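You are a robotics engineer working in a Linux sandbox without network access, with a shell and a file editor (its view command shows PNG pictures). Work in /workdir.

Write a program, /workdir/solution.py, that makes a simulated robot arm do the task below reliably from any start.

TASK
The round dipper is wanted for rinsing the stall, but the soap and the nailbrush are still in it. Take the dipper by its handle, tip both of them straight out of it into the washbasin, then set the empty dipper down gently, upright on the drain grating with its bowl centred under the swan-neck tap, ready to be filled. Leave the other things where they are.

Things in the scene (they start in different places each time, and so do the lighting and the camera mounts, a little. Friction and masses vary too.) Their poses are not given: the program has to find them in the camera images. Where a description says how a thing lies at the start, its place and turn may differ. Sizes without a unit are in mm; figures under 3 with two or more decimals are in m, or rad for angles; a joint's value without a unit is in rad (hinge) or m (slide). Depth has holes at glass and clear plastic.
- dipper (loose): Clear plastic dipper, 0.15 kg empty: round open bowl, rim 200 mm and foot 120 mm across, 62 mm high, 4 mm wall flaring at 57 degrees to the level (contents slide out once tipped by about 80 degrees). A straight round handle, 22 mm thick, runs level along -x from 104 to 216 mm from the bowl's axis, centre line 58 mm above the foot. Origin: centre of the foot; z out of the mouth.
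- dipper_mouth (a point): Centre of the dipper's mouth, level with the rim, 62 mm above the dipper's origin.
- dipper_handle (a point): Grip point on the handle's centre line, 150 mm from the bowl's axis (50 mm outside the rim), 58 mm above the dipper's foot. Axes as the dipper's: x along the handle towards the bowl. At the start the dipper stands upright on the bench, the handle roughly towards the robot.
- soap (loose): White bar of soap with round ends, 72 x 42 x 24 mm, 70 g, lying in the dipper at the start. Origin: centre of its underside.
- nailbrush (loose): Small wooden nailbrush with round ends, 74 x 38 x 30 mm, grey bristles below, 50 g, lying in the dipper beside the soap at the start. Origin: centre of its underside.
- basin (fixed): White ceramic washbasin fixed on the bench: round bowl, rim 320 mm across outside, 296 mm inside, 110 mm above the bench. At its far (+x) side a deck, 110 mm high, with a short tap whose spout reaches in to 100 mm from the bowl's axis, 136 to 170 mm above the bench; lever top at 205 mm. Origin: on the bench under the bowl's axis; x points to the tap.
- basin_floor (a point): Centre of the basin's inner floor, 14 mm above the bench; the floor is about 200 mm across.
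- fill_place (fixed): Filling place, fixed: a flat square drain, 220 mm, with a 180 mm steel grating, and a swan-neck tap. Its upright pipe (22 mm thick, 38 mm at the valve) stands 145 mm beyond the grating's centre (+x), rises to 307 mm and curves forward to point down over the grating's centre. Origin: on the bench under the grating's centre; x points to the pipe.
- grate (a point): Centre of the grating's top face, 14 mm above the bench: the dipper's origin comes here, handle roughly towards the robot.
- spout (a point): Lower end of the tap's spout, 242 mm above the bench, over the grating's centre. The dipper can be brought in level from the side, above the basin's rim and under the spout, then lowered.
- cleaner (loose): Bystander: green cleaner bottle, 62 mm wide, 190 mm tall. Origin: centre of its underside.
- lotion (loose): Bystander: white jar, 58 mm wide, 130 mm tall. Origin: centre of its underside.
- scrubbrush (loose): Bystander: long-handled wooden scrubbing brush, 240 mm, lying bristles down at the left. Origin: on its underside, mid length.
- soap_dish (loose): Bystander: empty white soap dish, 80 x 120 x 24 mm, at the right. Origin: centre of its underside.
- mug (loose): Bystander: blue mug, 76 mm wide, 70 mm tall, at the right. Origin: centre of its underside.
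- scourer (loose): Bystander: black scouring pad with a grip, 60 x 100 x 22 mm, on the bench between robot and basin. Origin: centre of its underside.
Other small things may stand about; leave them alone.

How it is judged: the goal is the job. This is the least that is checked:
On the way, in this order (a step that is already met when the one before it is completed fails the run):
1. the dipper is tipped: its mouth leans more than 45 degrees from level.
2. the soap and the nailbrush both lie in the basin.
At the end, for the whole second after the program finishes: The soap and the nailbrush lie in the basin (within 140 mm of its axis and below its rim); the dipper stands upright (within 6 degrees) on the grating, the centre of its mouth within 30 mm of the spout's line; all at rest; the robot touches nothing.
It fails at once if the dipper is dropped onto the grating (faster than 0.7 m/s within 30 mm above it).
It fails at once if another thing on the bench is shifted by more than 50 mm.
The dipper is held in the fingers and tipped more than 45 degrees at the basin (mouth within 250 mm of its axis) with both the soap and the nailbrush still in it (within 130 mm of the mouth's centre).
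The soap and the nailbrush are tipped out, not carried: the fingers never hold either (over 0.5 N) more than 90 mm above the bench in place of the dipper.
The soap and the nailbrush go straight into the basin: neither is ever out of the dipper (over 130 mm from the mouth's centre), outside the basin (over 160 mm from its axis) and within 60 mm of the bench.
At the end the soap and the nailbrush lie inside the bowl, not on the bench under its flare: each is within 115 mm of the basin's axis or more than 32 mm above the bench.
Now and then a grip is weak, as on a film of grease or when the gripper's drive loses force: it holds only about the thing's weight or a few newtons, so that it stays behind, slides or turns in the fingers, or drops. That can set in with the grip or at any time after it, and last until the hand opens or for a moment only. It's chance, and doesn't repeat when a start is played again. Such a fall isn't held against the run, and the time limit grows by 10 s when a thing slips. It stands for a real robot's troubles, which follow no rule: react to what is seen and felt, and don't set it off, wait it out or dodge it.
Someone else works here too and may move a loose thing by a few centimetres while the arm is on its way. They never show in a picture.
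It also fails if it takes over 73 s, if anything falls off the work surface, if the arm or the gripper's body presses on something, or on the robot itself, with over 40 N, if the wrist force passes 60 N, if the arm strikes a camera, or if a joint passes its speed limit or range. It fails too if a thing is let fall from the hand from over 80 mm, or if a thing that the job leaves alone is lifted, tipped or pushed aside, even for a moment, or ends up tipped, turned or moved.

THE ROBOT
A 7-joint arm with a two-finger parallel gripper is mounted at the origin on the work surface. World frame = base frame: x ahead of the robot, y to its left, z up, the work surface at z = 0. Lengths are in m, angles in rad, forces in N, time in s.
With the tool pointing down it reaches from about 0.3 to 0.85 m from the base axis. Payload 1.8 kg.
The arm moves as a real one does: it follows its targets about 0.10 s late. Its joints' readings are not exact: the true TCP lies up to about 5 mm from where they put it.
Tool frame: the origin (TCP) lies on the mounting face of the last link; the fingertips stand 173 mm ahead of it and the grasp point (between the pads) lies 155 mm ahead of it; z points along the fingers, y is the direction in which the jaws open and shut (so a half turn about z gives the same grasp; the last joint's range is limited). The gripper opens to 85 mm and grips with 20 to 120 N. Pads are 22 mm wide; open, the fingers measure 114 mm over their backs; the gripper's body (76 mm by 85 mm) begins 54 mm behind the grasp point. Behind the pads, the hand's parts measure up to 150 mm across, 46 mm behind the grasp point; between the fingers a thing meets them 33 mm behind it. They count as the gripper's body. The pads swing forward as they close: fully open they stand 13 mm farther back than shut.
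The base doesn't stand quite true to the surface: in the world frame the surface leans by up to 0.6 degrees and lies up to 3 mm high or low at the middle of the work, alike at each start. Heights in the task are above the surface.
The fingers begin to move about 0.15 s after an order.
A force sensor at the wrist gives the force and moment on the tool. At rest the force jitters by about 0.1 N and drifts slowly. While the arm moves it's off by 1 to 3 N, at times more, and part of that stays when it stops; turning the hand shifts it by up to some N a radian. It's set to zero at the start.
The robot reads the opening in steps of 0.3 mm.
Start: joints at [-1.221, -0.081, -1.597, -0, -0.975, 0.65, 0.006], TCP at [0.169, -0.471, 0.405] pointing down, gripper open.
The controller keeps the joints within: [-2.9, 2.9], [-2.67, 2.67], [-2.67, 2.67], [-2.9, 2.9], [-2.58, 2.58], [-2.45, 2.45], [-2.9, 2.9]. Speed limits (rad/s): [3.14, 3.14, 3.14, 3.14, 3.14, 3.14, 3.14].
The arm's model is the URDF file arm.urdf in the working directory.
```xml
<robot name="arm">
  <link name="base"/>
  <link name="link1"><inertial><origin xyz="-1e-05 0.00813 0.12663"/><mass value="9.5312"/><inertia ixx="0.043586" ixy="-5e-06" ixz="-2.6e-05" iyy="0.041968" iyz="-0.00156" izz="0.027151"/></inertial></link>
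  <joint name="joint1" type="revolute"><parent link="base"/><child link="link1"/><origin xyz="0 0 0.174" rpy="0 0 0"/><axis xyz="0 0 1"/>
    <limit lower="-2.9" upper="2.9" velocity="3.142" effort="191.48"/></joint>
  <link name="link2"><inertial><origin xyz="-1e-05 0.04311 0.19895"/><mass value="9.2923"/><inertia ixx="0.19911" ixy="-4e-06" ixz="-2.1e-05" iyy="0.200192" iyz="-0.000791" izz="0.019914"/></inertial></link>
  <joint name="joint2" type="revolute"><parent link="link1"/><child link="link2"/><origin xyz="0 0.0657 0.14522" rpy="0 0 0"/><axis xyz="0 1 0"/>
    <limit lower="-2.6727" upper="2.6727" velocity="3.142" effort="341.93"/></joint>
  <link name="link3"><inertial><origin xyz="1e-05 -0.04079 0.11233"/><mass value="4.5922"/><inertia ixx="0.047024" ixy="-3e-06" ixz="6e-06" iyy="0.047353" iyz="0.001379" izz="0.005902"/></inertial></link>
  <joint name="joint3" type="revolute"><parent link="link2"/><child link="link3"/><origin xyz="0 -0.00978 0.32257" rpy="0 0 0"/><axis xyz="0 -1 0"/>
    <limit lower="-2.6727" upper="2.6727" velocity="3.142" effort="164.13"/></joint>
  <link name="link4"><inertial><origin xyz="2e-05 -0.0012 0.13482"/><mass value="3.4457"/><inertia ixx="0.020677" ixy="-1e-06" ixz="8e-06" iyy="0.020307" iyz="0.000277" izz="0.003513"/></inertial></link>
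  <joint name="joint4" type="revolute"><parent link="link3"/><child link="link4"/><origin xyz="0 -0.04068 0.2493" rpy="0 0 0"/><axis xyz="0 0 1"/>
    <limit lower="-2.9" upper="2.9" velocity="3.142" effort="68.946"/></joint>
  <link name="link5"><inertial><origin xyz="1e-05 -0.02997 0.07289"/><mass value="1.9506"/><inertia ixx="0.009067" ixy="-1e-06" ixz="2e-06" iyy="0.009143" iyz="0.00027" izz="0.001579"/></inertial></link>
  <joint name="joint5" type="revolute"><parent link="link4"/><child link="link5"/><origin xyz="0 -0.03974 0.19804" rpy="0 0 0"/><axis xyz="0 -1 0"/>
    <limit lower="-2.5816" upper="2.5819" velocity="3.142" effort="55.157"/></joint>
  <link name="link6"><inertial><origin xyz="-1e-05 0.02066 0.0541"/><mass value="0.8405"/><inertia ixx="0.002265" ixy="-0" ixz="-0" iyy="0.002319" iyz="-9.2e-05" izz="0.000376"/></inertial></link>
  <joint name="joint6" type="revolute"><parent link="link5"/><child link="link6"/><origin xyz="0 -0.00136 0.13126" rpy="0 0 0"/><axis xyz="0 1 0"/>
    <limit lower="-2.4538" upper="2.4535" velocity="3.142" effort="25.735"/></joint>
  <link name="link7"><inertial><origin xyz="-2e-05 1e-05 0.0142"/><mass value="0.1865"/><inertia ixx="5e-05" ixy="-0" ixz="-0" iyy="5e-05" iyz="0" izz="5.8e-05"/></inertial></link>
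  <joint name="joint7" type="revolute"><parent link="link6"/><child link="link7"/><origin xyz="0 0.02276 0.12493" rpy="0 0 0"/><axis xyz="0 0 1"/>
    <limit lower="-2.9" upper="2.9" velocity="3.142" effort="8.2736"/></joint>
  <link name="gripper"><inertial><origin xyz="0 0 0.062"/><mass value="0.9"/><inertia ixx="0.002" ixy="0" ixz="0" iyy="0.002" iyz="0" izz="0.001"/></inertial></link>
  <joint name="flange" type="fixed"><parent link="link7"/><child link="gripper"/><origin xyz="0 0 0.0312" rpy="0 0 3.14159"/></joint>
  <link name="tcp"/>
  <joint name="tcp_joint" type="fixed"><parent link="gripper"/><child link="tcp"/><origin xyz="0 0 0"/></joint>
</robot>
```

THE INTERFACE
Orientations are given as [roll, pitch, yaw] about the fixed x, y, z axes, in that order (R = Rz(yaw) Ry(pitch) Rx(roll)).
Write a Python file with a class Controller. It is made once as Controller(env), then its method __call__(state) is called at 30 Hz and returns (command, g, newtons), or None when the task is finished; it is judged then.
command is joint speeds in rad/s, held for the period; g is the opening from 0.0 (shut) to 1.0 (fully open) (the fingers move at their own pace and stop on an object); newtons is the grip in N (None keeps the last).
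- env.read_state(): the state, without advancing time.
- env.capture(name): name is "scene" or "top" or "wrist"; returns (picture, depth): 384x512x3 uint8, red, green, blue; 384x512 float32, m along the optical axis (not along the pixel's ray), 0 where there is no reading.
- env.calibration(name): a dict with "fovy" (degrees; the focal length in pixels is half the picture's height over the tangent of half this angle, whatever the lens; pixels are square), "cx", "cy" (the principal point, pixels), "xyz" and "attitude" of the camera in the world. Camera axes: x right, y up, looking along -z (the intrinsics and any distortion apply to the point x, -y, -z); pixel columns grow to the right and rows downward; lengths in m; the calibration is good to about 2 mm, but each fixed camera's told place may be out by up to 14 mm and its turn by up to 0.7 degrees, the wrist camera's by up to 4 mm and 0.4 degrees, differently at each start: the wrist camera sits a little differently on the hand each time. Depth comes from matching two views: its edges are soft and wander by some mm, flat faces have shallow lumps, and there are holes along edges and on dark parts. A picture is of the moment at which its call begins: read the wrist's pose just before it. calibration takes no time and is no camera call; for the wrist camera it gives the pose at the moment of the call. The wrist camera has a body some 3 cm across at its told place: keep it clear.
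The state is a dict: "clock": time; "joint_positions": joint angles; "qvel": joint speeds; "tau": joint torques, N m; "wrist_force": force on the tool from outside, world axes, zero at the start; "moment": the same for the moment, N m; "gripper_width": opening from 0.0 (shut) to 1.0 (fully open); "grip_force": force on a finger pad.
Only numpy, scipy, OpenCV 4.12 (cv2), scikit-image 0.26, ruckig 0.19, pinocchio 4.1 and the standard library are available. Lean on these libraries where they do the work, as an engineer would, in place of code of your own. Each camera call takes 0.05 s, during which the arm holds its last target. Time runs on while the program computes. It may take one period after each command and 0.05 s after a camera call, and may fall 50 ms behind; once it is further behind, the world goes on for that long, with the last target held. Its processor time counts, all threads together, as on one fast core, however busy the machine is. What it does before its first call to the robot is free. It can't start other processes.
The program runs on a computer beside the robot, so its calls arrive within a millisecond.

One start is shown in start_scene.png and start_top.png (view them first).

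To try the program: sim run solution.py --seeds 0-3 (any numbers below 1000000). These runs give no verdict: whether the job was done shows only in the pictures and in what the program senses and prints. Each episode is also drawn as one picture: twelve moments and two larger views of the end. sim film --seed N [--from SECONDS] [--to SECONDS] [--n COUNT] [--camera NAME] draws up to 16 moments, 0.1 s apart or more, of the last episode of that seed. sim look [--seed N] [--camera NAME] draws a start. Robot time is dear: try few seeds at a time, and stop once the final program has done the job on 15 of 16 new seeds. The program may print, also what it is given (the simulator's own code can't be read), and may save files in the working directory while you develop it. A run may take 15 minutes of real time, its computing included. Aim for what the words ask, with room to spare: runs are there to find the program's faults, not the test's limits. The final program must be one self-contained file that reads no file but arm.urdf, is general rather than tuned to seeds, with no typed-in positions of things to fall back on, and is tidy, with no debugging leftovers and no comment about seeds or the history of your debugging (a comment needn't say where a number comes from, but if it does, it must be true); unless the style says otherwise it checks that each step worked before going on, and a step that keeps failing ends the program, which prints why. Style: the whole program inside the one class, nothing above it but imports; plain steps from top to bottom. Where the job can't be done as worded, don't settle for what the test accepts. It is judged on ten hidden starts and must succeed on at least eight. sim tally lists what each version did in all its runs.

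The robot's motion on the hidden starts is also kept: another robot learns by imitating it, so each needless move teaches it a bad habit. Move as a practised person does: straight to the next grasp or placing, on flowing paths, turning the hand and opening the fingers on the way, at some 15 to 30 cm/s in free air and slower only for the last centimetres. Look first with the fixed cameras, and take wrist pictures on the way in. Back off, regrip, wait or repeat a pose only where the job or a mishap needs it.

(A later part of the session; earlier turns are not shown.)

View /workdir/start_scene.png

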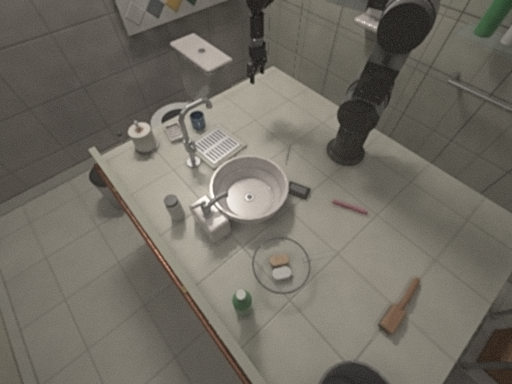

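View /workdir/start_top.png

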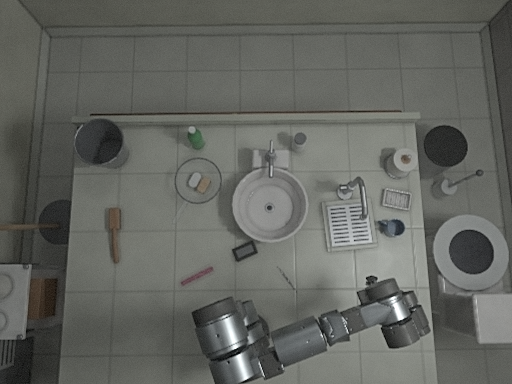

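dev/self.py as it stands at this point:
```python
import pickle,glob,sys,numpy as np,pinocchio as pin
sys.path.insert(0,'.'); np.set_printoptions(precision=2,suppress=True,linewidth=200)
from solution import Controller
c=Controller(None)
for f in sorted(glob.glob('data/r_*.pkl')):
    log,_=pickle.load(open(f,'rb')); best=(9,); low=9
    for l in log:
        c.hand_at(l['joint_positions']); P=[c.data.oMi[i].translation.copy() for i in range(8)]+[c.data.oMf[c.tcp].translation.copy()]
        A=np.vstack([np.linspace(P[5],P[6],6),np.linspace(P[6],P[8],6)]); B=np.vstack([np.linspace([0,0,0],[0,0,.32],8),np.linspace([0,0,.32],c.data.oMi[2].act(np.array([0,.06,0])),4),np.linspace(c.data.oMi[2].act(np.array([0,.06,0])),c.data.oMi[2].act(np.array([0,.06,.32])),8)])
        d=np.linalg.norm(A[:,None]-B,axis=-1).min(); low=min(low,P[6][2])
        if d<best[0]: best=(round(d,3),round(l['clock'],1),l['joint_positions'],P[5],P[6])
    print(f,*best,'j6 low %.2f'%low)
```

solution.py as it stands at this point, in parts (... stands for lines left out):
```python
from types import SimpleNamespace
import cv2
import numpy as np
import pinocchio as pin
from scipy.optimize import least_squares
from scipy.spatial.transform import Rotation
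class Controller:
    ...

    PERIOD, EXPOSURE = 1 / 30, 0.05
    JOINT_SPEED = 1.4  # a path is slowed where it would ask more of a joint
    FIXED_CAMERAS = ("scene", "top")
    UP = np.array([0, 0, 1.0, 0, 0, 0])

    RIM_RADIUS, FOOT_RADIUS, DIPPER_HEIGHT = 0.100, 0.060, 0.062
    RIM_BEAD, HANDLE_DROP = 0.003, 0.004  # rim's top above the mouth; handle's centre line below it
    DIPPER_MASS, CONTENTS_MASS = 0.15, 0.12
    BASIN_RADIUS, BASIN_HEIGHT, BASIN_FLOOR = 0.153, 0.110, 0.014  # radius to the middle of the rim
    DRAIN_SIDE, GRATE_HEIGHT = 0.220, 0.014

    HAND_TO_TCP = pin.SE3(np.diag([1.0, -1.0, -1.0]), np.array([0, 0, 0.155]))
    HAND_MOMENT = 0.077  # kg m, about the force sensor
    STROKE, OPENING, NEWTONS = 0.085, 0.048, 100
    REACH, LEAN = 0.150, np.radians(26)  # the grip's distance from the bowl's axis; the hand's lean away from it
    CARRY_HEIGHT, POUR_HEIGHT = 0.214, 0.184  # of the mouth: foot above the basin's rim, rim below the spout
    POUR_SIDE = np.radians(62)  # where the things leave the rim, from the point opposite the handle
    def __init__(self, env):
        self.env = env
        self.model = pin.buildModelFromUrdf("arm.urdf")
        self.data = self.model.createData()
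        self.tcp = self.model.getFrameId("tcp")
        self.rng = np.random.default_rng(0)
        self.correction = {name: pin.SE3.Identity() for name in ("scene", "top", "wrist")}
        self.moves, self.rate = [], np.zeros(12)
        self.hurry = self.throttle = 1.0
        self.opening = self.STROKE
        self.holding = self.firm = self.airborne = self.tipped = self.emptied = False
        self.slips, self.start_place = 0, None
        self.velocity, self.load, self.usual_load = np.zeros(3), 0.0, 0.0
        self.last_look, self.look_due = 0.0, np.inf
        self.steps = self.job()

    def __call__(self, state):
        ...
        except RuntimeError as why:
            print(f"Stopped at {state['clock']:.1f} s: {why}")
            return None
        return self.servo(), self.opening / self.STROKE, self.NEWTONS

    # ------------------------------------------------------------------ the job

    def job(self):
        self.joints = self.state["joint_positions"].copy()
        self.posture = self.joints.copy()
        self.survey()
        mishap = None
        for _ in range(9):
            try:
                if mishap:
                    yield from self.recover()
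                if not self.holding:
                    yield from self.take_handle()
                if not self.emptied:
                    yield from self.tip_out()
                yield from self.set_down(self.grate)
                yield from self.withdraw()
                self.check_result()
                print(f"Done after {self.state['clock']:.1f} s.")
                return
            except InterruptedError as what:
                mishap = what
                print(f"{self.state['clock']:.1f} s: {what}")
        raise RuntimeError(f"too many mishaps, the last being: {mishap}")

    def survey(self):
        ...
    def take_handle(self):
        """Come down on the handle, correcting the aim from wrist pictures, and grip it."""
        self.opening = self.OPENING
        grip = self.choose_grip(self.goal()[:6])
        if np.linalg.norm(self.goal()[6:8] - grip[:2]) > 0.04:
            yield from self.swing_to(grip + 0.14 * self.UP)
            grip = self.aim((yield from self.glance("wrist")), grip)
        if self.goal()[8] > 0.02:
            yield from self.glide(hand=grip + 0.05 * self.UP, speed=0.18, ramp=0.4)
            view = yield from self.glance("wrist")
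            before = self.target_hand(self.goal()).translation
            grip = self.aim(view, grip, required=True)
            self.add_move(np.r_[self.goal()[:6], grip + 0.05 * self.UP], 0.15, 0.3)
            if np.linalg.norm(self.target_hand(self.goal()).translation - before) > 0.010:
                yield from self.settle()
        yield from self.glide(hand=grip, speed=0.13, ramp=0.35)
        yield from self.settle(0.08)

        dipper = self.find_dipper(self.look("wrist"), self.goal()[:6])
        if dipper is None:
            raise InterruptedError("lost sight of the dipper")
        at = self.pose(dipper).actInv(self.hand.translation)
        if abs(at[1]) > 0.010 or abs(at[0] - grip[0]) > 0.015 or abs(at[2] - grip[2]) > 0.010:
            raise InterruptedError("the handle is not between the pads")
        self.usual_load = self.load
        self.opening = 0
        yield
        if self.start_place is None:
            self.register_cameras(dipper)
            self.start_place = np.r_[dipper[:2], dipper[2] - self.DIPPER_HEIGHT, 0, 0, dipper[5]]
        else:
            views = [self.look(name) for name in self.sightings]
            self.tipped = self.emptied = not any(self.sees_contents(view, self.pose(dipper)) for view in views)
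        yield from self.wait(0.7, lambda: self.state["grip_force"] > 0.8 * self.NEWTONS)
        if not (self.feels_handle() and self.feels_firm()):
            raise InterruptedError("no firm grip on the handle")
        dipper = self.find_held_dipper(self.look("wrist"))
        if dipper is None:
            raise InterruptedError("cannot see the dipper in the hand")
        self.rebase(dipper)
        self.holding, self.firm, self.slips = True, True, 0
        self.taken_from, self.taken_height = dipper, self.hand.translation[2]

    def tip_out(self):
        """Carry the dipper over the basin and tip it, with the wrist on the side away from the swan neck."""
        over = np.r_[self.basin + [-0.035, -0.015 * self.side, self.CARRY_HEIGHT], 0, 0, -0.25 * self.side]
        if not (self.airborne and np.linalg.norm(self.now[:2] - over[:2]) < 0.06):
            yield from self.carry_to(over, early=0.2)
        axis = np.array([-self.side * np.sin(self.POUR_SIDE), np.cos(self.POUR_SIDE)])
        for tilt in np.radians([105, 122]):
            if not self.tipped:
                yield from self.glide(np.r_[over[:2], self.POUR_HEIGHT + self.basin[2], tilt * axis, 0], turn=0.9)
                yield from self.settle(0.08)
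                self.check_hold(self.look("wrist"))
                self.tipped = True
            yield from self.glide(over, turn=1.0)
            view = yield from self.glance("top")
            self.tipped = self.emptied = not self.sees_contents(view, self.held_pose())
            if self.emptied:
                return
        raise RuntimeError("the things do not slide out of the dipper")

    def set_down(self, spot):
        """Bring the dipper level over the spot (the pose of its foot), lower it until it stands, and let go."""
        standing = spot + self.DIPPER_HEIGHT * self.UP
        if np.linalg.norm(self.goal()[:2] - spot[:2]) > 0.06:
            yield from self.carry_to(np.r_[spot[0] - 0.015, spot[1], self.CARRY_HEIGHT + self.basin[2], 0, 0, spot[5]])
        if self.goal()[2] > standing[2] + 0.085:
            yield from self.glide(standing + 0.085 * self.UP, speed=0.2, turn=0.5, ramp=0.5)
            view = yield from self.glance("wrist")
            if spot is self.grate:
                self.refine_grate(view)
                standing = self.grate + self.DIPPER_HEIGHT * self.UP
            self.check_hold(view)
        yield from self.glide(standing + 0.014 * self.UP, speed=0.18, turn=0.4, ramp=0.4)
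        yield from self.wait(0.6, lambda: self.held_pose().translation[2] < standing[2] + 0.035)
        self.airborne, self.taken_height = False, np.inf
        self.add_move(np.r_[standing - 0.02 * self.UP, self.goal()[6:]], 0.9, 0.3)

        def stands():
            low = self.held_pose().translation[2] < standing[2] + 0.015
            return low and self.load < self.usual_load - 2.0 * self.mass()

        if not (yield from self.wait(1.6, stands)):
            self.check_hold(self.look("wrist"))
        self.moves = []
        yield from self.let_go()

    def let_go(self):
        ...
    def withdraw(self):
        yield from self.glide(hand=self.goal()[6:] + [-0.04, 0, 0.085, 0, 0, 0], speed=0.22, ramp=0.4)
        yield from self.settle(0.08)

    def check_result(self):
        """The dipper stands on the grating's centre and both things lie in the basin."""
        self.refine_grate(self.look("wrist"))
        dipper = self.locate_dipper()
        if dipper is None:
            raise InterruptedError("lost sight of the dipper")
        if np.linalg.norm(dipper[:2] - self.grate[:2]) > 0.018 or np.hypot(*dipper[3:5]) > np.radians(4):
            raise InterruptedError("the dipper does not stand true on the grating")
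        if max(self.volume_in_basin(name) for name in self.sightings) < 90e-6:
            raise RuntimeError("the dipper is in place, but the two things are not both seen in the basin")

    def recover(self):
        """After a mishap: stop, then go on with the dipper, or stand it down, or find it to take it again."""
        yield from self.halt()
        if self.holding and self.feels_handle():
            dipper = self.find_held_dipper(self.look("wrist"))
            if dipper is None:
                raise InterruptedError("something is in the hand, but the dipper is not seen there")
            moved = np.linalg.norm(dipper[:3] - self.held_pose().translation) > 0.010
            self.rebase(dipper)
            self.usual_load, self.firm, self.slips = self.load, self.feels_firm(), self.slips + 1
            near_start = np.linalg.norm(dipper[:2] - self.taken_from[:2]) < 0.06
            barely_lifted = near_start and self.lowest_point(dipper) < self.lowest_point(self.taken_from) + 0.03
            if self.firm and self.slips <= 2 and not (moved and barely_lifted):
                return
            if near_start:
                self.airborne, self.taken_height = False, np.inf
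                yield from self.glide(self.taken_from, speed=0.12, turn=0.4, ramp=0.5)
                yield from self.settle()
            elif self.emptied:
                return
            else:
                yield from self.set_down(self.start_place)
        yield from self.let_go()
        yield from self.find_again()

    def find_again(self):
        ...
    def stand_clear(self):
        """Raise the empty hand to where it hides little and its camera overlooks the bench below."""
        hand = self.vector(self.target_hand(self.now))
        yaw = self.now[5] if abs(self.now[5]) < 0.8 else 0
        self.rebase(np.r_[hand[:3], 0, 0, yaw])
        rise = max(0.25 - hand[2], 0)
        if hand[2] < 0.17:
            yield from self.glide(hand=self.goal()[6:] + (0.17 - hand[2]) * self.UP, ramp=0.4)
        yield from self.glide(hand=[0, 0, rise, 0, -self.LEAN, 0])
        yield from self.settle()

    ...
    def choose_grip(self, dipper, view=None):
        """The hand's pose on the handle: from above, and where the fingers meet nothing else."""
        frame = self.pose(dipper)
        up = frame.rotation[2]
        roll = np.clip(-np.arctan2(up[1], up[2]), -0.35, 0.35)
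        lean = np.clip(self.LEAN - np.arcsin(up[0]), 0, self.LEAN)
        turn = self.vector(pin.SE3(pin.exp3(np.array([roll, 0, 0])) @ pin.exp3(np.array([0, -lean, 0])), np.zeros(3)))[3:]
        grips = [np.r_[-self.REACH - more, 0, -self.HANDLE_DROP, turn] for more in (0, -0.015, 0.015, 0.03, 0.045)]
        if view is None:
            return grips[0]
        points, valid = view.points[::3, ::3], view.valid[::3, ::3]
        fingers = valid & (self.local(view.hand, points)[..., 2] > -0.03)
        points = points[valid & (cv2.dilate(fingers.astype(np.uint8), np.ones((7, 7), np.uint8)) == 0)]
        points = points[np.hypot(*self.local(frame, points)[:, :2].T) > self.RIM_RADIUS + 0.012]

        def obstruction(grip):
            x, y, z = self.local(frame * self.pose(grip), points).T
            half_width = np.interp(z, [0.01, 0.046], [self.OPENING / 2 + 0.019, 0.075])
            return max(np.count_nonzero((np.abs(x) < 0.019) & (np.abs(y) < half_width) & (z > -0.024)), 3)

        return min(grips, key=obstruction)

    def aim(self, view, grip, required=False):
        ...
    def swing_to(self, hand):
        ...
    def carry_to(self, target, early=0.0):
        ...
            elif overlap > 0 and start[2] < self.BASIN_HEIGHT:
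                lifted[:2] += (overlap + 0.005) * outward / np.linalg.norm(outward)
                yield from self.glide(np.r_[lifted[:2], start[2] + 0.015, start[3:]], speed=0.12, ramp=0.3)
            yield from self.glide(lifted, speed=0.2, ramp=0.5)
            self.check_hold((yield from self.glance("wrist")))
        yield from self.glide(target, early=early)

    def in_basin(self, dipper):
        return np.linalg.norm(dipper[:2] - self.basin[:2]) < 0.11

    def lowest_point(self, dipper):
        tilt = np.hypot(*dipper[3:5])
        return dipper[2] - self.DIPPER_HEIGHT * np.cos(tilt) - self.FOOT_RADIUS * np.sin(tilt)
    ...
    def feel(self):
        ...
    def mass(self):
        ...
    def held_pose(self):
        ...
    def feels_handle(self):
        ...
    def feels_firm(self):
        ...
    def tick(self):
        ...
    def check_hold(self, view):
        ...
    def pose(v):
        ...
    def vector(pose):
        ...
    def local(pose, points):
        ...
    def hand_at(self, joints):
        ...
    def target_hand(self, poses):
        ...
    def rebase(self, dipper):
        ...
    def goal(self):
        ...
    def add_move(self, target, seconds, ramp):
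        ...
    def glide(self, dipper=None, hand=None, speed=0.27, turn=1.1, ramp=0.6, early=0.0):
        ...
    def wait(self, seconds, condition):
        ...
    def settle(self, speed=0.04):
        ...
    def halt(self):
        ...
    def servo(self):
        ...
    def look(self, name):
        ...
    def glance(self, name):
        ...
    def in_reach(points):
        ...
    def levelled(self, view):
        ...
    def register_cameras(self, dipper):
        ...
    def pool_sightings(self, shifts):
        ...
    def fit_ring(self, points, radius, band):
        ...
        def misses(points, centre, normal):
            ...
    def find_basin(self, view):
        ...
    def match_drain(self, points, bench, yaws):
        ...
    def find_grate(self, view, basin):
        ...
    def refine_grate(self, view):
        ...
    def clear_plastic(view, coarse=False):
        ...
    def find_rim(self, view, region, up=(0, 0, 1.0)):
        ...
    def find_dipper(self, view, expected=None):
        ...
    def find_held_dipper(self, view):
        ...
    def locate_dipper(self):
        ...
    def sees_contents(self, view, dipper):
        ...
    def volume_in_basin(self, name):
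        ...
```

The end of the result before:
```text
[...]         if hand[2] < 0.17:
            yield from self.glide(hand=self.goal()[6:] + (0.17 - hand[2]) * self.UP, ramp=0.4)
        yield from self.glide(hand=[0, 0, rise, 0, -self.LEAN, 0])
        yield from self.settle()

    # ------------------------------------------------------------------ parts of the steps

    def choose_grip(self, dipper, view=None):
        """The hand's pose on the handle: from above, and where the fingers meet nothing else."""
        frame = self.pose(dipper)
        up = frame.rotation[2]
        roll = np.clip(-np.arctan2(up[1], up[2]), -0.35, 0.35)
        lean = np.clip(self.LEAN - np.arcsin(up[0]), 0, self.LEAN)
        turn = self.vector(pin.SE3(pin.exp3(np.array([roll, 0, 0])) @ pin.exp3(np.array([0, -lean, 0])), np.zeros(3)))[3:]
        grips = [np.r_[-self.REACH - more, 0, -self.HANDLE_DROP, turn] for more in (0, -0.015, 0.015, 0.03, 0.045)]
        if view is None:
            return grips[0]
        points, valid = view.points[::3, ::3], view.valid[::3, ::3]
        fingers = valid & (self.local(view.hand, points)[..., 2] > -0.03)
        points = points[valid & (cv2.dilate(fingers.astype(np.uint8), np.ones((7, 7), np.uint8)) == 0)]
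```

```bash
cd /workdir; python3 - <<'E'
s=open('solution.py').read()
def rep(a,b):
    global s
    assert s.count(a)==1,a
    s=s.replace(a,b)
rep("""                if not self.holding:
                    yield from self.take_handle()
                if not self.emptied:
                    yield from self.tip_out()
                yield from self.set_down(self.grate)
""","""                if not self.holding and not (self.emptied and self.on_grating(self.now[:6])):
                    yield from self.take_handle()
                if not self.emptied:
                    yield from self.tip_out()
                if self.holding:
                    yield from self.set_down(self.grate)
""")
rep("""            self.check_hold(self.look("wrist"))
        self.moves = []
""","""            dipper = self.find_held_dipper(self.look("wrist"))
            if dipper is None or dipper[2] > standing[2] + 0.008:
                raise InterruptedError("the dipper is neither felt nor seen to land")
        self.moves = []
""")
rep("""        if np.linalg.norm(dipper[:2] - self.grate[:2]) > 0.018 or np.hypot(*dipper[3:5]) > np.radians(4):
""","""        if not self.on_grating(dipper):
""")
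rep("""    def in_basin(self, dipper):""","""    def on_grating(self, dipper):
        return np.linalg.norm(dipper[:2] - self.grate[:2]) < 0.018 and np.hypot(*dipper[3:5]) < np.radians(4)

    def in_basin(self, dipper):""")
rep("""        yield from self.glide(hand=self.goal()[6:] + [-0.04, 0, 0.085, 0, 0, 0], speed=0.22, ramp=0.4)
""","""        \"\"\"Take the open hand up and back from the handle.\"\"\"
        if self.goal()[8] < 0.05:
            yield from self.glide(hand=self.goal()[6:] + [-0.04, 0, 0.085, 0, 0, 0], speed=0.22, ramp=0.4)
""")
rep("""        turn = self.vector(pin.SE3(pin.exp3(np.array([roll, 0, 0])) @ pin.exp3(np.array([0, -lean, 0])), np.zeros(3)))[3:]
""","""        turn = self.vector(self.pose([0, 0, 0, roll, 0, 0]) * self.pose([0, 0, 0, 0, -lean, 0]))[3:]
""")
rep("0.153, 0.110","0.154, 0.110"); rep("= 0.003, 0.004","= 0.002, 0.004")
rep("""        rise = max(0.25 - hand[2], 0)
""",""); rep("[0, 0, rise, 0,","[0, 0, max(0.25 - hand[2], 0), 0,")
rep("""    def job(self):
""","""    def job(self):
        \"\"\"Take, tip, set down, check. After a mishap, go on from wherever it has left things.\"\"\"
""")
rep("""        self.holding = self.firm = self.airborne = self.tipped = self.emptied = False
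""","""        self.holding = self.firm = self.airborne = False
        self.tipped = self.emptied = False  # the things should be out; they have been seen to be
""")
open('solution.py','w').write(s)
E
awk 'length>120{print FILENAME": "FNR}' solution.py; sed -n '296,$p' solution.py; sim run solution.py --seeds 100-107 | grep -v printed
```

```text
        points = points[valid & (cv2.dilate(fingers.astype(np.uint8), np.ones((7, 7), np.uint8)) == 0)]
        points = points[np.hypot(*self.local(frame, points)[:, :2].T) > self.RIM_RADIUS + 0.012]

        def obstruction(grip):
            x, y, z = self.local(frame * self.pose(grip), points).T
            half_width = np.interp(z, [0.01, 0.046], [self.OPENING / 2 + 0.019, 0.075])
            return max(np.count_nonzero((np.abs(x) < 0.019) & (np.abs(y) < half_width) & (z > -0.024)), 3)

        return min(grips, key=obstruction)

    def aim(self, view, grip, required=False):
        """Shift the running approach to where the wrist picture shows the dipper."""
        dipper = self.find_dipper(view, self.goal()[:6])
        if dipper is None:
            if required:
                raise InterruptedError("lost sight of the dipper")
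            return grip
        self.add_move(np.r_[dipper, self.goal()[6:]], 0.15 + np.linalg.norm(dipper[:3] - self.goal()[:3]) / 0.25, 0.3)
        return self.choose_grip(dipper, view)

    def swing_to(self, hand):
        """Move the empty hand, on a curve round the robot's base where a line would come too close."""
        frame, start = self.pose(self.goal()[:6]), self.goal()[6:]
        middle = (start + hand) / 2
        place = frame.act(middle[:3])
        if np.hypot(*place[:2]) < 0.37 and np.linalg.norm(hand[:3] - start[:3]) > 0.4:
            place[:2] *= 0.37 / np.hypot(*place[:2])
            yield from self.glide(hand=np.r_[frame.actInv(place), middle[3:]])
        yield from self.glide(hand=hand)

    def carry_to(self, target, early=0.0):
        """Rise to carrying height, clear of the basin's tap and of its overhanging rim, then travel level."""
        start = self.goal()[:6]
        if start[2] < target[2] - 0.015 or np.hypot(*start[3:5]) > 0.15:
            lifted = np.r_[start[:2], target[2], 0, 0, start[5]]
            outward = start[:2] - self.basin[:2]
            overlap = self.BASIN_RADIUS + self.RIM_RADIUS + 0.018 - np.linalg.norm(outward)
            if self.in_basin(start):
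                if self.lowest_point(start) < self.BASIN_HEIGHT:
                    lifted[:2] = self.basin[0] - 0.03, self.basin[1]
            elif overlap > 0 and start[2] < self.BASIN_HEIGHT:
                lifted[:2] += (overlap + 0.005) * outward / np.linalg.norm(outward)
                yield from self.glide(np.r_[lifted[:2], start[2] + 0.015, start[3:]], speed=0.12, ramp=0.3)
            yield from self.glide(lifted, speed=0.2, ramp=0.5)
            self.check_hold((yield from self.glance("wrist")))
        yield from self.glide(target, early=early)

    def on_grating(self, dipper):
        return np.linalg.norm(dipper[:2] - self.grate[:2]) < 0.018 and np.hypot(*dipper[3:5]) < np.radians(4)

    def in_basin(self, dipper):
        return np.linalg.norm(dipper[:2] - self.basin[:2]) < 0.11

    def lowest_point(self, dipper):
        tilt = np.hypot(*dipper[3:5])
        return dipper[2] - self.DIPPER_HEIGHT * np.cos(tilt) - self.FOOT_RADIUS * np.sin(tilt)

    # ------------------------------------------------------------------ watching the grip

    def feel(self):
        """Update the hand's pose and self.load, the unexplained moment about the jaws' axis."""
        joints = self.state["joint_positions"]
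        jacobian = pin.computeFrameJacobian(self.model, self.data, joints, self.tcp, pin.LOCAL_WORLD_ALIGNED)
        self.hand = self.hand_at(joints)
        twist, fingers = jacobian @ self.state["qvel"], -self.hand.rotation[:, 2]
        velocity = twist[:3] + np.cross(twist[3:], 0.1 * fingers)
        gravity = np.array([0, 0, -9.81]) - (velocity - self.velocity) / self.PERIOD
        self.velocity = velocity
        lever = self.HAND_MOMENT * fingers
        if self.holding:
            lever = lever + self.mass() * (self.held_pose().translation - (self.hand * self.HAND_TO_TCP).translation)
            self.airborne |= self.hand.translation[2] > self.taken_height + 0.008
        self.load = self.hand.rotation[:, 1] @ (self.state["moment"] - np.cross(lever, gravity))
        if self.airborne:
            self.usual_load += 0.05 * (self.load - self.usual_load)

    def mass(self):
        return self.DIPPER_MASS + (0 if self.tipped else self.CONTENTS_MASS)

    def held_pose(self):
        return self.hand * self.pose(self.now[6:]).inverse()

    def feels_handle(self):
        return 0.012 < self.state["gripper_width"] * self.STROKE < 0.045

    def feels_firm(self):
        return self.state["gripper_width"] * self.STROKE < 0.026 and self.state["grip_force"] > 0.4 * self.NEWTONS

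    def tick(self):
        """Let one period pass, and react to anything untoward that is felt."""
        yield
        if np.linalg.norm(self.state["wrist_force"]) > 16:
            raise InterruptedError("the hand has run into something")
        if self.holding and not self.feels_handle():
            raise InterruptedError("the handle has left the fingers")
        if self.holding and self.firm and not self.feels_firm():
            raise InterruptedError("the grip has given way")
        jolt = self.load - self.usual_load
        calm = self.state["clock"] > self.last_look + 0.25
        if self.airborne and (abs(jolt) > 0.55 or calm and jolt < -0.25):
            self.look_due = min(self.look_due, self.state["clock"] + 0.08)  # a slip needs a moment to show
        if self.state["clock"] > self.look_due:
            self.look_due = np.inf
            if self.holding:
                self.check_hold((yield from self.glance("wrist")))

    def check_hold(self, view):
        dipper = self.find_held_dipper(view)
        if dipper is None:
            raise InterruptedError("cannot see the dipper in the hand")
        drift = self.pose(self.now[6:]) * view.hand.inverse() * self.pose(dipper)
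        if np.linalg.norm(drift.translation) > 0.010 or np.linalg.norm(pin.log3(drift.rotation)) > np.radians(4.5):
            raise InterruptedError("the dipper has slipped in the fingers")

    # ------------------------------------------------------------------ motion

    @staticmethod
    def pose(v):
        tilt, yaw = pin.exp3(np.array([v[3], v[4], 0.0])), pin.exp3(np.array([0.0, 0.0, v[5]]))
        return pin.SE3(tilt @ yaw, np.array(v[:3], float))

    @staticmethod
    def vector(pose):
        z = pose.rotation[:, 2]
        tilt = np.array([-z[1], z[0], 0]) * np.arccos(np.clip(z[2], -1, 1)) / max(np.hypot(*z[:2]), 1e-9)
        rest = pin.exp3(-tilt) @ pose.rotation
        return np.r_[pose.translation, tilt[:2], np.arctan2(rest[1, 0], rest[0, 0])]

    @staticmethod
    def local(pose, points):
        return (points - pose.translation) @ pose.rotation

    def hand_at(self, joints):
        pin.framesForwardKinematics(self.model, self.data, joints)
        return self.data.oMf[self.tcp] * self.HAND_TO_TCP.inverse()

    def target_hand(self, poses):
        return self.pose(poses[:6]) * self.pose(poses[6:])

    def rebase(self, dipper):
        """With the arm at rest, take a newly measured dipper pose as the frame to steer in."""
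        hand = self.hand_at(self.joints)
        held = self.pose(dipper).inverse() * (self.hand if self.opening == 0 else hand)
        self.now = np.r_[self.vector(hand * held.inverse()), self.vector(held)]
        self.moves = []

    def goal(self):
        return self.now + sum(move.change * (1 - move.done) for move in self.moves)

    def add_move(self, target, seconds, ramp):
        """Add a move from the present goal to the target. Running moves add up, which rounds the corners."""
        window = np.sqrt(np.hanning(round(ramp / self.PERIOD) + 2)[1:-1])
        speeds = np.convolve(np.ones(max(round(seconds / self.PERIOD), 1)), window)
        shares = np.r_[0, np.cumsum(speeds) / speeds.sum()]
        self.moves.append(SimpleNamespace(change=target - self.goal(), shares=shares, age=0.0, done=0.0))

    def glide(self, dipper=None, hand=None, speed=0.27, turn=1.1, ramp=0.6, early=0.0):
        """Start a move and return as it begins to slow down (or earlier), so that the next one flows on."""
        start = self.goal()
        target = np.r_[start[:6] if dipper is None else dipper, start[6:] if hand is None else hand]
        legs = np.linalg.norm((target - start).reshape(4, 3), axis=1)
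        seconds = max(legs[::2].sum() / speed, legs[1::2].sum() / turn, 0.1)
        self.add_move(target, seconds, ramp)
        move = self.moves[-1]
        while move.age < (seconds - early) / self.PERIOD:
            yield from self.tick()

    def wait(self, seconds, condition):
        end = self.state["clock"] + seconds
        while not condition():
            if self.state["clock"] > end:
                return False
            yield from self.tick()
        return True

    def settle(self, speed=0.04):
        yield from self.wait(3.0, lambda: not self.moves and np.abs(self.state["qvel"]).max() < speed)

    def halt(self):
        """Brake along the path, or back off a little if the hand is pressing on something."""
        self.look_due = np.inf
        pressing = np.linalg.norm(self.state["wrist_force"]) > 12
        speeds = np.linspace(1, 0, 7)[1:-1]
        shares = np.r_[0, np.cumsum(speeds) / speeds.sum()]
        change = self.rate * (-6 if pressing else speeds.sum())
        self.moves = [SimpleNamespace(change=change, shares=shares, age=0.0, done=0.0)]
        for _ in range(15):
            yield

    def servo(self):
        """Advance the running moves by one period and return the joint speeds that follow them."""
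        before = self.now
        for move in self.moves:
            move.age += self.hurry * self.throttle
            done = np.interp(move.age, np.arange(len(move.shares)), move.shares)
            self.now = self.now + move.change * (done - move.done)
            move.done = done
        self.moves = [move for move in self.moves if move.age < len(move.shares) - 1]
        self.rate = (self.now - before) / (self.hurry * self.throttle)

        wanted = self.target_hand(self.now) * self.HAND_TO_TCP
        joints = self.joints.copy()
        for _ in range(2):
            jacobian = pin.computeFrameJacobian(self.model, self.data, joints, self.tcp, pin.LOCAL_WORLD_ALIGNED)
            tcp = self.hand_at(joints) * self.HAND_TO_TCP
            error = np.r_[wanted.translation - tcp.translation, pin.log3(wanted.rotation @ tcp.rotation.T)]
            inverse = jacobian.T @ np.linalg.inv(jacobian @ jacobian.T + 1e-4 * np.eye(6))
            step = inverse @ error
            ease = 0.2 * np.linalg.norm(step) * (self.posture - joints) * [0, 1, 3, 0, 1, 1, 0]
            joints += step + ease - inverse @ jacobian @ ease
        joints = np.clip(joints, self.model.lowerPositionLimit + 0.05, self.model.upperPositionLimit - 0.05)
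        speeds = (joints - self.joints) / self.PERIOD
        fastest = np.abs(speeds).max() + 1e-9
        self.throttle = np.clip(self.throttle * np.sqrt(self.JOINT_SPEED * self.hurry / fastest), 0.3, 1)
        self.hurry = 1.0
        speeds /= max(1, fastest / 2.6)
        self.joints += speeds * self.PERIOD
        return speeds

    # ------------------------------------------------------------------ seeing

    def look(self, name):
        """Take a depth picture and return its rays and points in the world."""
        state, lens = self.env.read_state(), self.env.calibration(name)
        _, depth = self.env.capture(name)
        self.last_look = state["clock"]
        attitude = Rotation.from_euler("xyz", lens["attitude"]).as_matrix()
        camera = self.correction[name] * pin.SE3(attitude, np.array(lens["xyz"], float))
        focal = depth.shape[0] / 2 / np.tan(np.radians(lens["fovy"]) / 2)
        v, u = np.indices(depth.shape, dtype=np.float32)
        unproject = np.array([[1, 0, -lens["cx"]], [0, -1, lens["cy"]], [0, 0, -focal]]) / focal
        rays = cv2.transform(cv2.merge([u, v]), camera.rotation @ unproject)
        points = rays * depth[..., None] + camera.translation.astype(np.float32)
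        return SimpleNamespace(name=name, eye=camera.translation, rays=rays, depth=depth, points=points,
                               valid=depth > 0, hand=self.hand_at(state["joint_positions"]))

    def glance(self, name):
        """Look while moving. The arm's target stands still meanwhile, so it runs ahead just before and after."""
        hurry = 1 + self.EXPOSURE / self.PERIOD / 2
        self.hurry = hurry
        yield
        self.hurry = hurry
        return self.look(name)

    @staticmethod
    def in_reach(points):
        return (points[..., 0] > 0.15) & (np.hypot(points[..., 0], points[..., 1]) < 0.95)

    def levelled(self, view):
        """Correct a fixed camera's pose so that it sees the bench at z = 0."""
        points = view.points[view.valid & self.in_reach(view.points)][::5].astype(float)
        x, y = points[:, :2].mean(axis=0)
        terms, plane = np.c_[points[:, :2] - [x, y], np.ones(len(points))], np.zeros(3)
        for band in (0.04, 0.015, 0.008, 0.006):
            near = np.abs(terms @ plane - points[:, 2]) < band
            plane = np.linalg.lstsq(terms[near], points[near, 2], rcond=None)[0]
        change = self.pose([x, y, 0, 0, 0, 0]) * self.pose([x, y, plane[2], plane[1], -plane[0], 0]).inverse()
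        self.correction[view.name] = change * self.correction[view.name]
        view.eye = change.act(view.eye)
        view.rays = cv2.transform(view.rays, change.rotation)
        view.points = cv2.transform(view.points, change.homogeneous[:3])
        return view

    def register_cameras(self, dipper):
        """Shift each fixed camera so that it sees the standing dipper where the wrist camera does."""
        shifts = {}
        for name in self.sightings:
            view = self.look(name)
            rim = self.find_rim(view, np.linalg.norm(view.points - dipper[:3], axis=-1) < 0.16)
            if rim is not None:
                ray = rim.translation - view.eye
                shifts[name] = dipper[:3] - view.eye - ray * (self.DIPPER_HEIGHT - view.eye[2]) / ray[2]
                self.correction[name].translation += shifts[name]
        if not shifts:
            raise RuntimeError("neither fixed camera sees the dipper that the wrist camera sees")
        self.pool_sightings(shifts)

    def pool_sightings(self, shifts):
        """Average the cameras' basin and grating; the dipper is to stand with its handle towards the robot."""
        self.basin = np.mean([self.sightings[name].basin + shift for name, shift in shifts.items()], axis=0)
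        grate = np.mean([self.sightings[name].grate + shift for name, shift in shifts.items()], axis=0)
        self.grate = np.r_[grate, 0, 0, np.arctan2(grate[1], grate[0]) / 2]

    def fit_ring(self, points, radius, band):
        """Centre and normal of the circle of this radius through most of the points, or None."""
        if len(points) < 40:
            return None
        points = points[self.rng.permutation(len(points))[:400]].astype(float)
        a, b, c = points[self.rng.integers(len(points), size=(3, 4000))]
        a, b = a - c, b - c
        normals = np.cross(a, b)
        square = (normals ** 2).sum(1, keepdims=True) + 1e-15
        arms = np.cross((a * a).sum(1, keepdims=True) * b - (b * b).sum(1, keepdims=True) * a, normals) / (2 * square)
        fitting = np.flatnonzero(np.abs(np.linalg.norm(arms, axis=1) / radius - 1) < 0.08)[:200]
        if not len(fitting):
            return None
        centres, normals = (c + arms)[fitting], (normals / np.sqrt(square))[fitting]

        def misses(points, centre, normal):
            along = ((points - centre) * normal).sum(-1)
            return np.array([along, np.sqrt(np.abs(((points - centre) ** 2).sum(-1) - along ** 2)) - radius])

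        best = np.minimum(np.hypot(*misses(points, centres[:, None], normals[:, None])), band).sum(1).argmin()
        centre, normal = centres[best], normals[best]
        for _ in range(2):
            near = points[np.hypot(*misses(points, centre, normal)) < band]
            if len(near) < 35:
                return None
            fit = least_squares(lambda x: np.r_[misses(near, x[:3], x[3:]).ravel(), x[3:] @ x[3:] - 1],
                                np.r_[centre, normal], method="lm", max_nfev=60).x
            centre, normal = fit[:3], fit[3:] / np.linalg.norm(fit[3:])
        short_arc = np.linalg.norm(near.mean(axis=0) - centre) > 0.93 * radius
        return None if short_arc else (centre, normal)

    def find_basin(self, view):
        rim_high = np.abs(view.points[..., 2] - self.BASIN_HEIGHT) < 0.010
        ring = self.fit_ring(view.points[view.valid & rim_high & self.in_reach(view.points)], self.BASIN_RADIUS, 0.012)
        return None if ring is None else np.r_[ring[0][:2], 0]

    def match_drain(self, points, bench, yaws):
        """Centre and yaw of the square that best fits the points raised above the bench."""
        cell = 0.004
        points = points[np.abs(points[:, 2] - bench) < 0.025]
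        corner = points[:, :2].min(axis=0) - self.DRAIN_SIDE / 2
        cells = np.round((points[:, :2] - corner) / cell).astype(int)
        plan = np.zeros(cells.max(axis=0) + 30, np.float32)
        plan[tuple(cells.T)] = np.clip((points[:, 2] - bench) / self.GRATE_HEIGHT * 2 - 1, -1, 1)
        x, y = np.mgrid[-46:47, -46:47] * cell
        matches = []
        for yaw in yaws:
            out = np.maximum(np.abs(x * np.cos(yaw) + y * np.sin(yaw)), np.abs(y * np.cos(yaw) - x * np.sin(yaw)))
            square = np.clip((self.DRAIN_SIDE / 2 - out) / cell, -1, 1) * (out < self.DRAIN_SIDE / 2 + 0.02)
            scores = cv2.filter2D(plan, -1, square.astype(np.float32), borderType=cv2.BORDER_CONSTANT)
            _, score, _, at = cv2.minMaxLoc(scores)
            matches.append((score, at[::-1], yaw))
        _, at, yaw = max(matches)
        return corner + cell * np.array(at), yaw

    def find_grate(self, view, basin):
        """The grating's centre and yaw in a fixed camera's picture, if the swan neck stands over it."""
        points = view.points[view.valid & self.in_reach(view.points)]
        points = points[np.hypot(*(points[:, :2] - basin[:2]).T) > 0.165]
        centre, yaw = self.match_drain(points, 0, np.radians(np.arange(-44, 45, 4)))
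        spout = (np.hypot(*(points[:, :2] - centre).T) < 0.04) & (np.abs(points[:, 2] - 0.27) < 0.05)
        return np.r_[centre, self.GRATE_HEIGHT, yaw] if spout.sum() > 10 else None

    def refine_grate(self, view):
        """Take the grating's height and centre from a wrist picture, if it shows enough of the drain."""
        points = view.points[::2, ::2][view.valid[::2, ::2]]
        points = points[np.abs(points[:, 2] - self.grate[2]) < 0.035]
        distance = np.hypot(*(points[:, :2] - self.grate[:2]).T)
        if np.count_nonzero(distance < 0.09) < 100:
            return
        self.grate[2] = np.median(points[distance < 0.09, 2])
        yaws = self.drain_yaw + np.radians([-4, -2, 0, 2, 4])
        points = points[distance < 0.2]
        centre, yaw = self.match_drain(points, self.grate[2] - self.GRATE_HEIGHT, yaws)
        x, y, z = np.abs(self.local(self.pose([*centre, self.grate[2], 0, 0, yaw]), points)).T
        on_drain = (np.maximum(x, y) < self.DRAIN_SIDE / 2) & (z < self.GRATE_HEIGHT / 2)
        edges_seen = all(np.count_nonzero(on_drain & (out > self.DRAIN_SIDE / 2 - 0.012)) > 80 for out in (x, y))
        if edges_seen and np.linalg.norm(centre - self.grate[:2]) < 0.025:
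            self.grate[:2] = centre

    @staticmethod
    def clear_plastic(view, coarse=False):
        """Mask of the depth holes that are too wide to be edges or specks."""
        size = (25 if coarse else 9) if view.name == "wrist" else (7 if coarse else 3)
        return cv2.morphologyEx((~view.valid).astype(np.uint8), cv2.MORPH_OPEN, np.ones((size, size), np.uint8))

    def find_rim(self, view, region, up=(0, 0, 1.0)):
        """The mouth's frame, with any yaw. The bowl is a hole in the depth picture, and its rim borders the hole."""
        reach, band = (13, 0.005) if view.name == "wrist" else (7, 0.010)
        border = cv2.dilate(self.clear_plastic(view, coarse=True), np.ones((reach, reach), np.uint8)) > 0
        points = view.points[border & view.valid & region]
        x, y, z = self.local(view.hand, points).T
        on_hand = (np.abs(x) < 0.028) & (np.abs(y) < 0.08) & (z > -0.024)
        ring = self.fit_ring(points[~on_hand & (points[:, 2] > 0.035)], self.RIM_RADIUS, band)
        if ring is None:
            return None
        centre, normal = ring[0], ring[1] * np.sign(ring[1] @ up)
        bead = self.RIM_BEAD if view.name == "wrist" else 0
        return pin.SE3(pin.Quaternion.FromTwoVectors(self.UP[:3], normal).matrix(), centre - bead * normal)

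    def find_dipper(self, view, expected=None):
        """The pose of the dipper where it lies, or None. The handle is the hole that leads away from the rim."""
        rim = self.find_rim(view, self.in_reach(view.points) & (view.points[..., 2] < 0.25))
        if rim is None or expected is not None and np.linalg.norm(rim.translation - expected[:3]) > 0.15:
            return None
        rays, eye = view.rays[self.clear_plastic(view) > 0] @ rim.rotation, rim.actInv(view.eye)
        flat = eye[:2] - rays[:, :2] * (self.HANDLE_DROP + eye[2]) / rays[:, 2:]
        flat = flat[np.abs(np.hypot(*flat.T) - 0.165) < 0.045]
        angles = np.arctan2(-flat[:, 1], -flat[:, 0])
        counts, edges = np.histogram(angles, 90, (-np.pi, np.pi))
        counts = np.convolve(counts, [1, 1, 1], "same")
        if counts.max() < 20:
            return None
        yaw = edges[counts.argmax()] + np.pi / 90
        for _ in range(3):
            yaw = angles[np.abs(angles - yaw) < 0.11].mean()
        return np.r_[self.vector(rim)[:5], yaw]

    def find_held_dipper(self, view):
        """The pose of the dipper if its handle runs between the pads, or None."""
        near = np.linalg.norm(view.points - view.hand.translation.astype(np.float32), axis=-1) < 0.22
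        rim = self.find_rim(view, near, (view.hand * self.pose(self.now[6:]).inverse()).rotation[:, 2])
        if rim is None:
            return None
        x, y, z = rim.actInv(view.hand.translation)
        dipper = np.r_[self.vector(rim)[:5], np.arctan2(-y, -x)]
        askew = abs(self.pose(dipper).rotation[:, 0] @ view.hand.rotation[:, 1])
        return dipper if 0.11 < np.hypot(x, y) < 0.225 and abs(z + self.HANDLE_DROP) < 0.028 and askew < 0.25 else None

    def locate_dipper(self):
        for name in ("wrist", *self.FIXED_CAMERAS):
            dipper = self.find_dipper(self.look(name))
            if dipper is not None:
                return dipper
        return None

    def sees_contents(self, view, dipper):
        x, y, z = self.local(dipper, view.points[view.valid]).T
        count = np.count_nonzero((np.hypot(x, y) < 0.075) & (z > 0.012 - self.DIPPER_HEIGHT) & (z < 0.02))
        return count > 40

    def volume_in_basin(self, name):
        """How much lies in the basin that was not there at the start."""
        first, view = self.sightings[name], self.look(name)
        inside = np.linalg.norm(first.view.points[..., :2] - first.basin[:2], axis=-1) < 0.14
        nearer = (first.view.depth - view.depth) * (inside & view.valid & first.view.valid)
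        nearer *= (first.view.points[..., 2] < 0.10) & (nearer < 0.10)
        lumps = cv2.morphologyEx((nearer > 0.009).astype(np.uint8), cv2.MORPH_OPEN, np.ones((3, 3), np.uint8))
        pixel = np.linalg.norm(view.rays[0, 1] - view.rays[0, 0]) * view.depth
        return float((lumps * nearer * pixel ** 2).sum())
seed 100: ran (18.4 s, 0.37 s of it while the program computed)
  peaks (forces smoothed over 0.04 s; joint_speed as a share of its limit): {'wrist_N': 4.3, 'joint_speed': 0.46}
    Done after 16.9 s.
seed 101: ran (15.72 s, 0.36 s of it while the program computed)
  peaks (forces smoothed over 0.04 s; joint_speed as a share of its limit): {'wrist_N': 6.2, 'joint_speed': 0.41}
    Done after 14.2 s.
seed 102: ran (16.25 s, 0.37 s of it while the program computed)
  peaks (forces smoothed over 0.04 s; joint_speed as a share of its limit): {'wrist_N': 5.0, 'joint_speed': 0.38}
    3.8 s: the grip has given way
    Done after 14.8 s.
seed 103: ran (17.43 s, 0.33 s of it while the program computed)
  peaks (forces smoothed over 0.04 s; joint_speed as a share of its limit): {'wrist_N': 4.49, 'joint_speed': 0.45}
    Done after 15.9 s.
seed 104: ran (17.27 s, 0.34 s of it while the program computed)
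  peaks (forces smoothed over 0.04 s; joint_speed as a share of its limit): {'wrist_N': 4.75, 'joint_speed': 0.37}
    Done after 15.8 s.
seed 105: ran (15.78 s, 0.35 s of it while the program computed)
  peaks (forces smoothed over 0.04 s; joint_speed as a share of its limit): {'wrist_N': 5.37, 'joint_speed': 0.41}
    Done after 14.3 s.
seed 106: ran (20.83 s, 0.33 s of it while the program computed)
  peaks (forces smoothed over 0.04 s; joint_speed as a share of its limit): {'wrist_N': 5.25, 'joint_speed': 0.39}
    5.9 s: the grip has given way
    Done after 19.3 s.
seed 107: ran (15.78 s, 0.38 s of it while the program computed)
  peaks (forces smoothed over 0.04 s; joint_speed as a share of its limit): {'wrist_N': 4.68, 'joint_speed': 0.39}
    Done after 14.3 s.
seed 100 drawn, picture: /workdir/pics/film_38_100.png
seed 101 drawn, picture: /workdir/pics/film_38_101.png
seed 102 drawn, picture: /workdir/pics/film_38_102.png
seed 103 drawn, picture: /workdir/pics/film_38_103.png
seed 104 drawn, picture: /workdir/pics/film_38_104.png
seed 105 drawn, picture: /workdir/pics/film_38_105.png
seed 106 drawn, picture: /workdir/pics/film_38_106.png
seed 107 drawn, picture: /workdir/pics/film_38_107.png
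8 run
```

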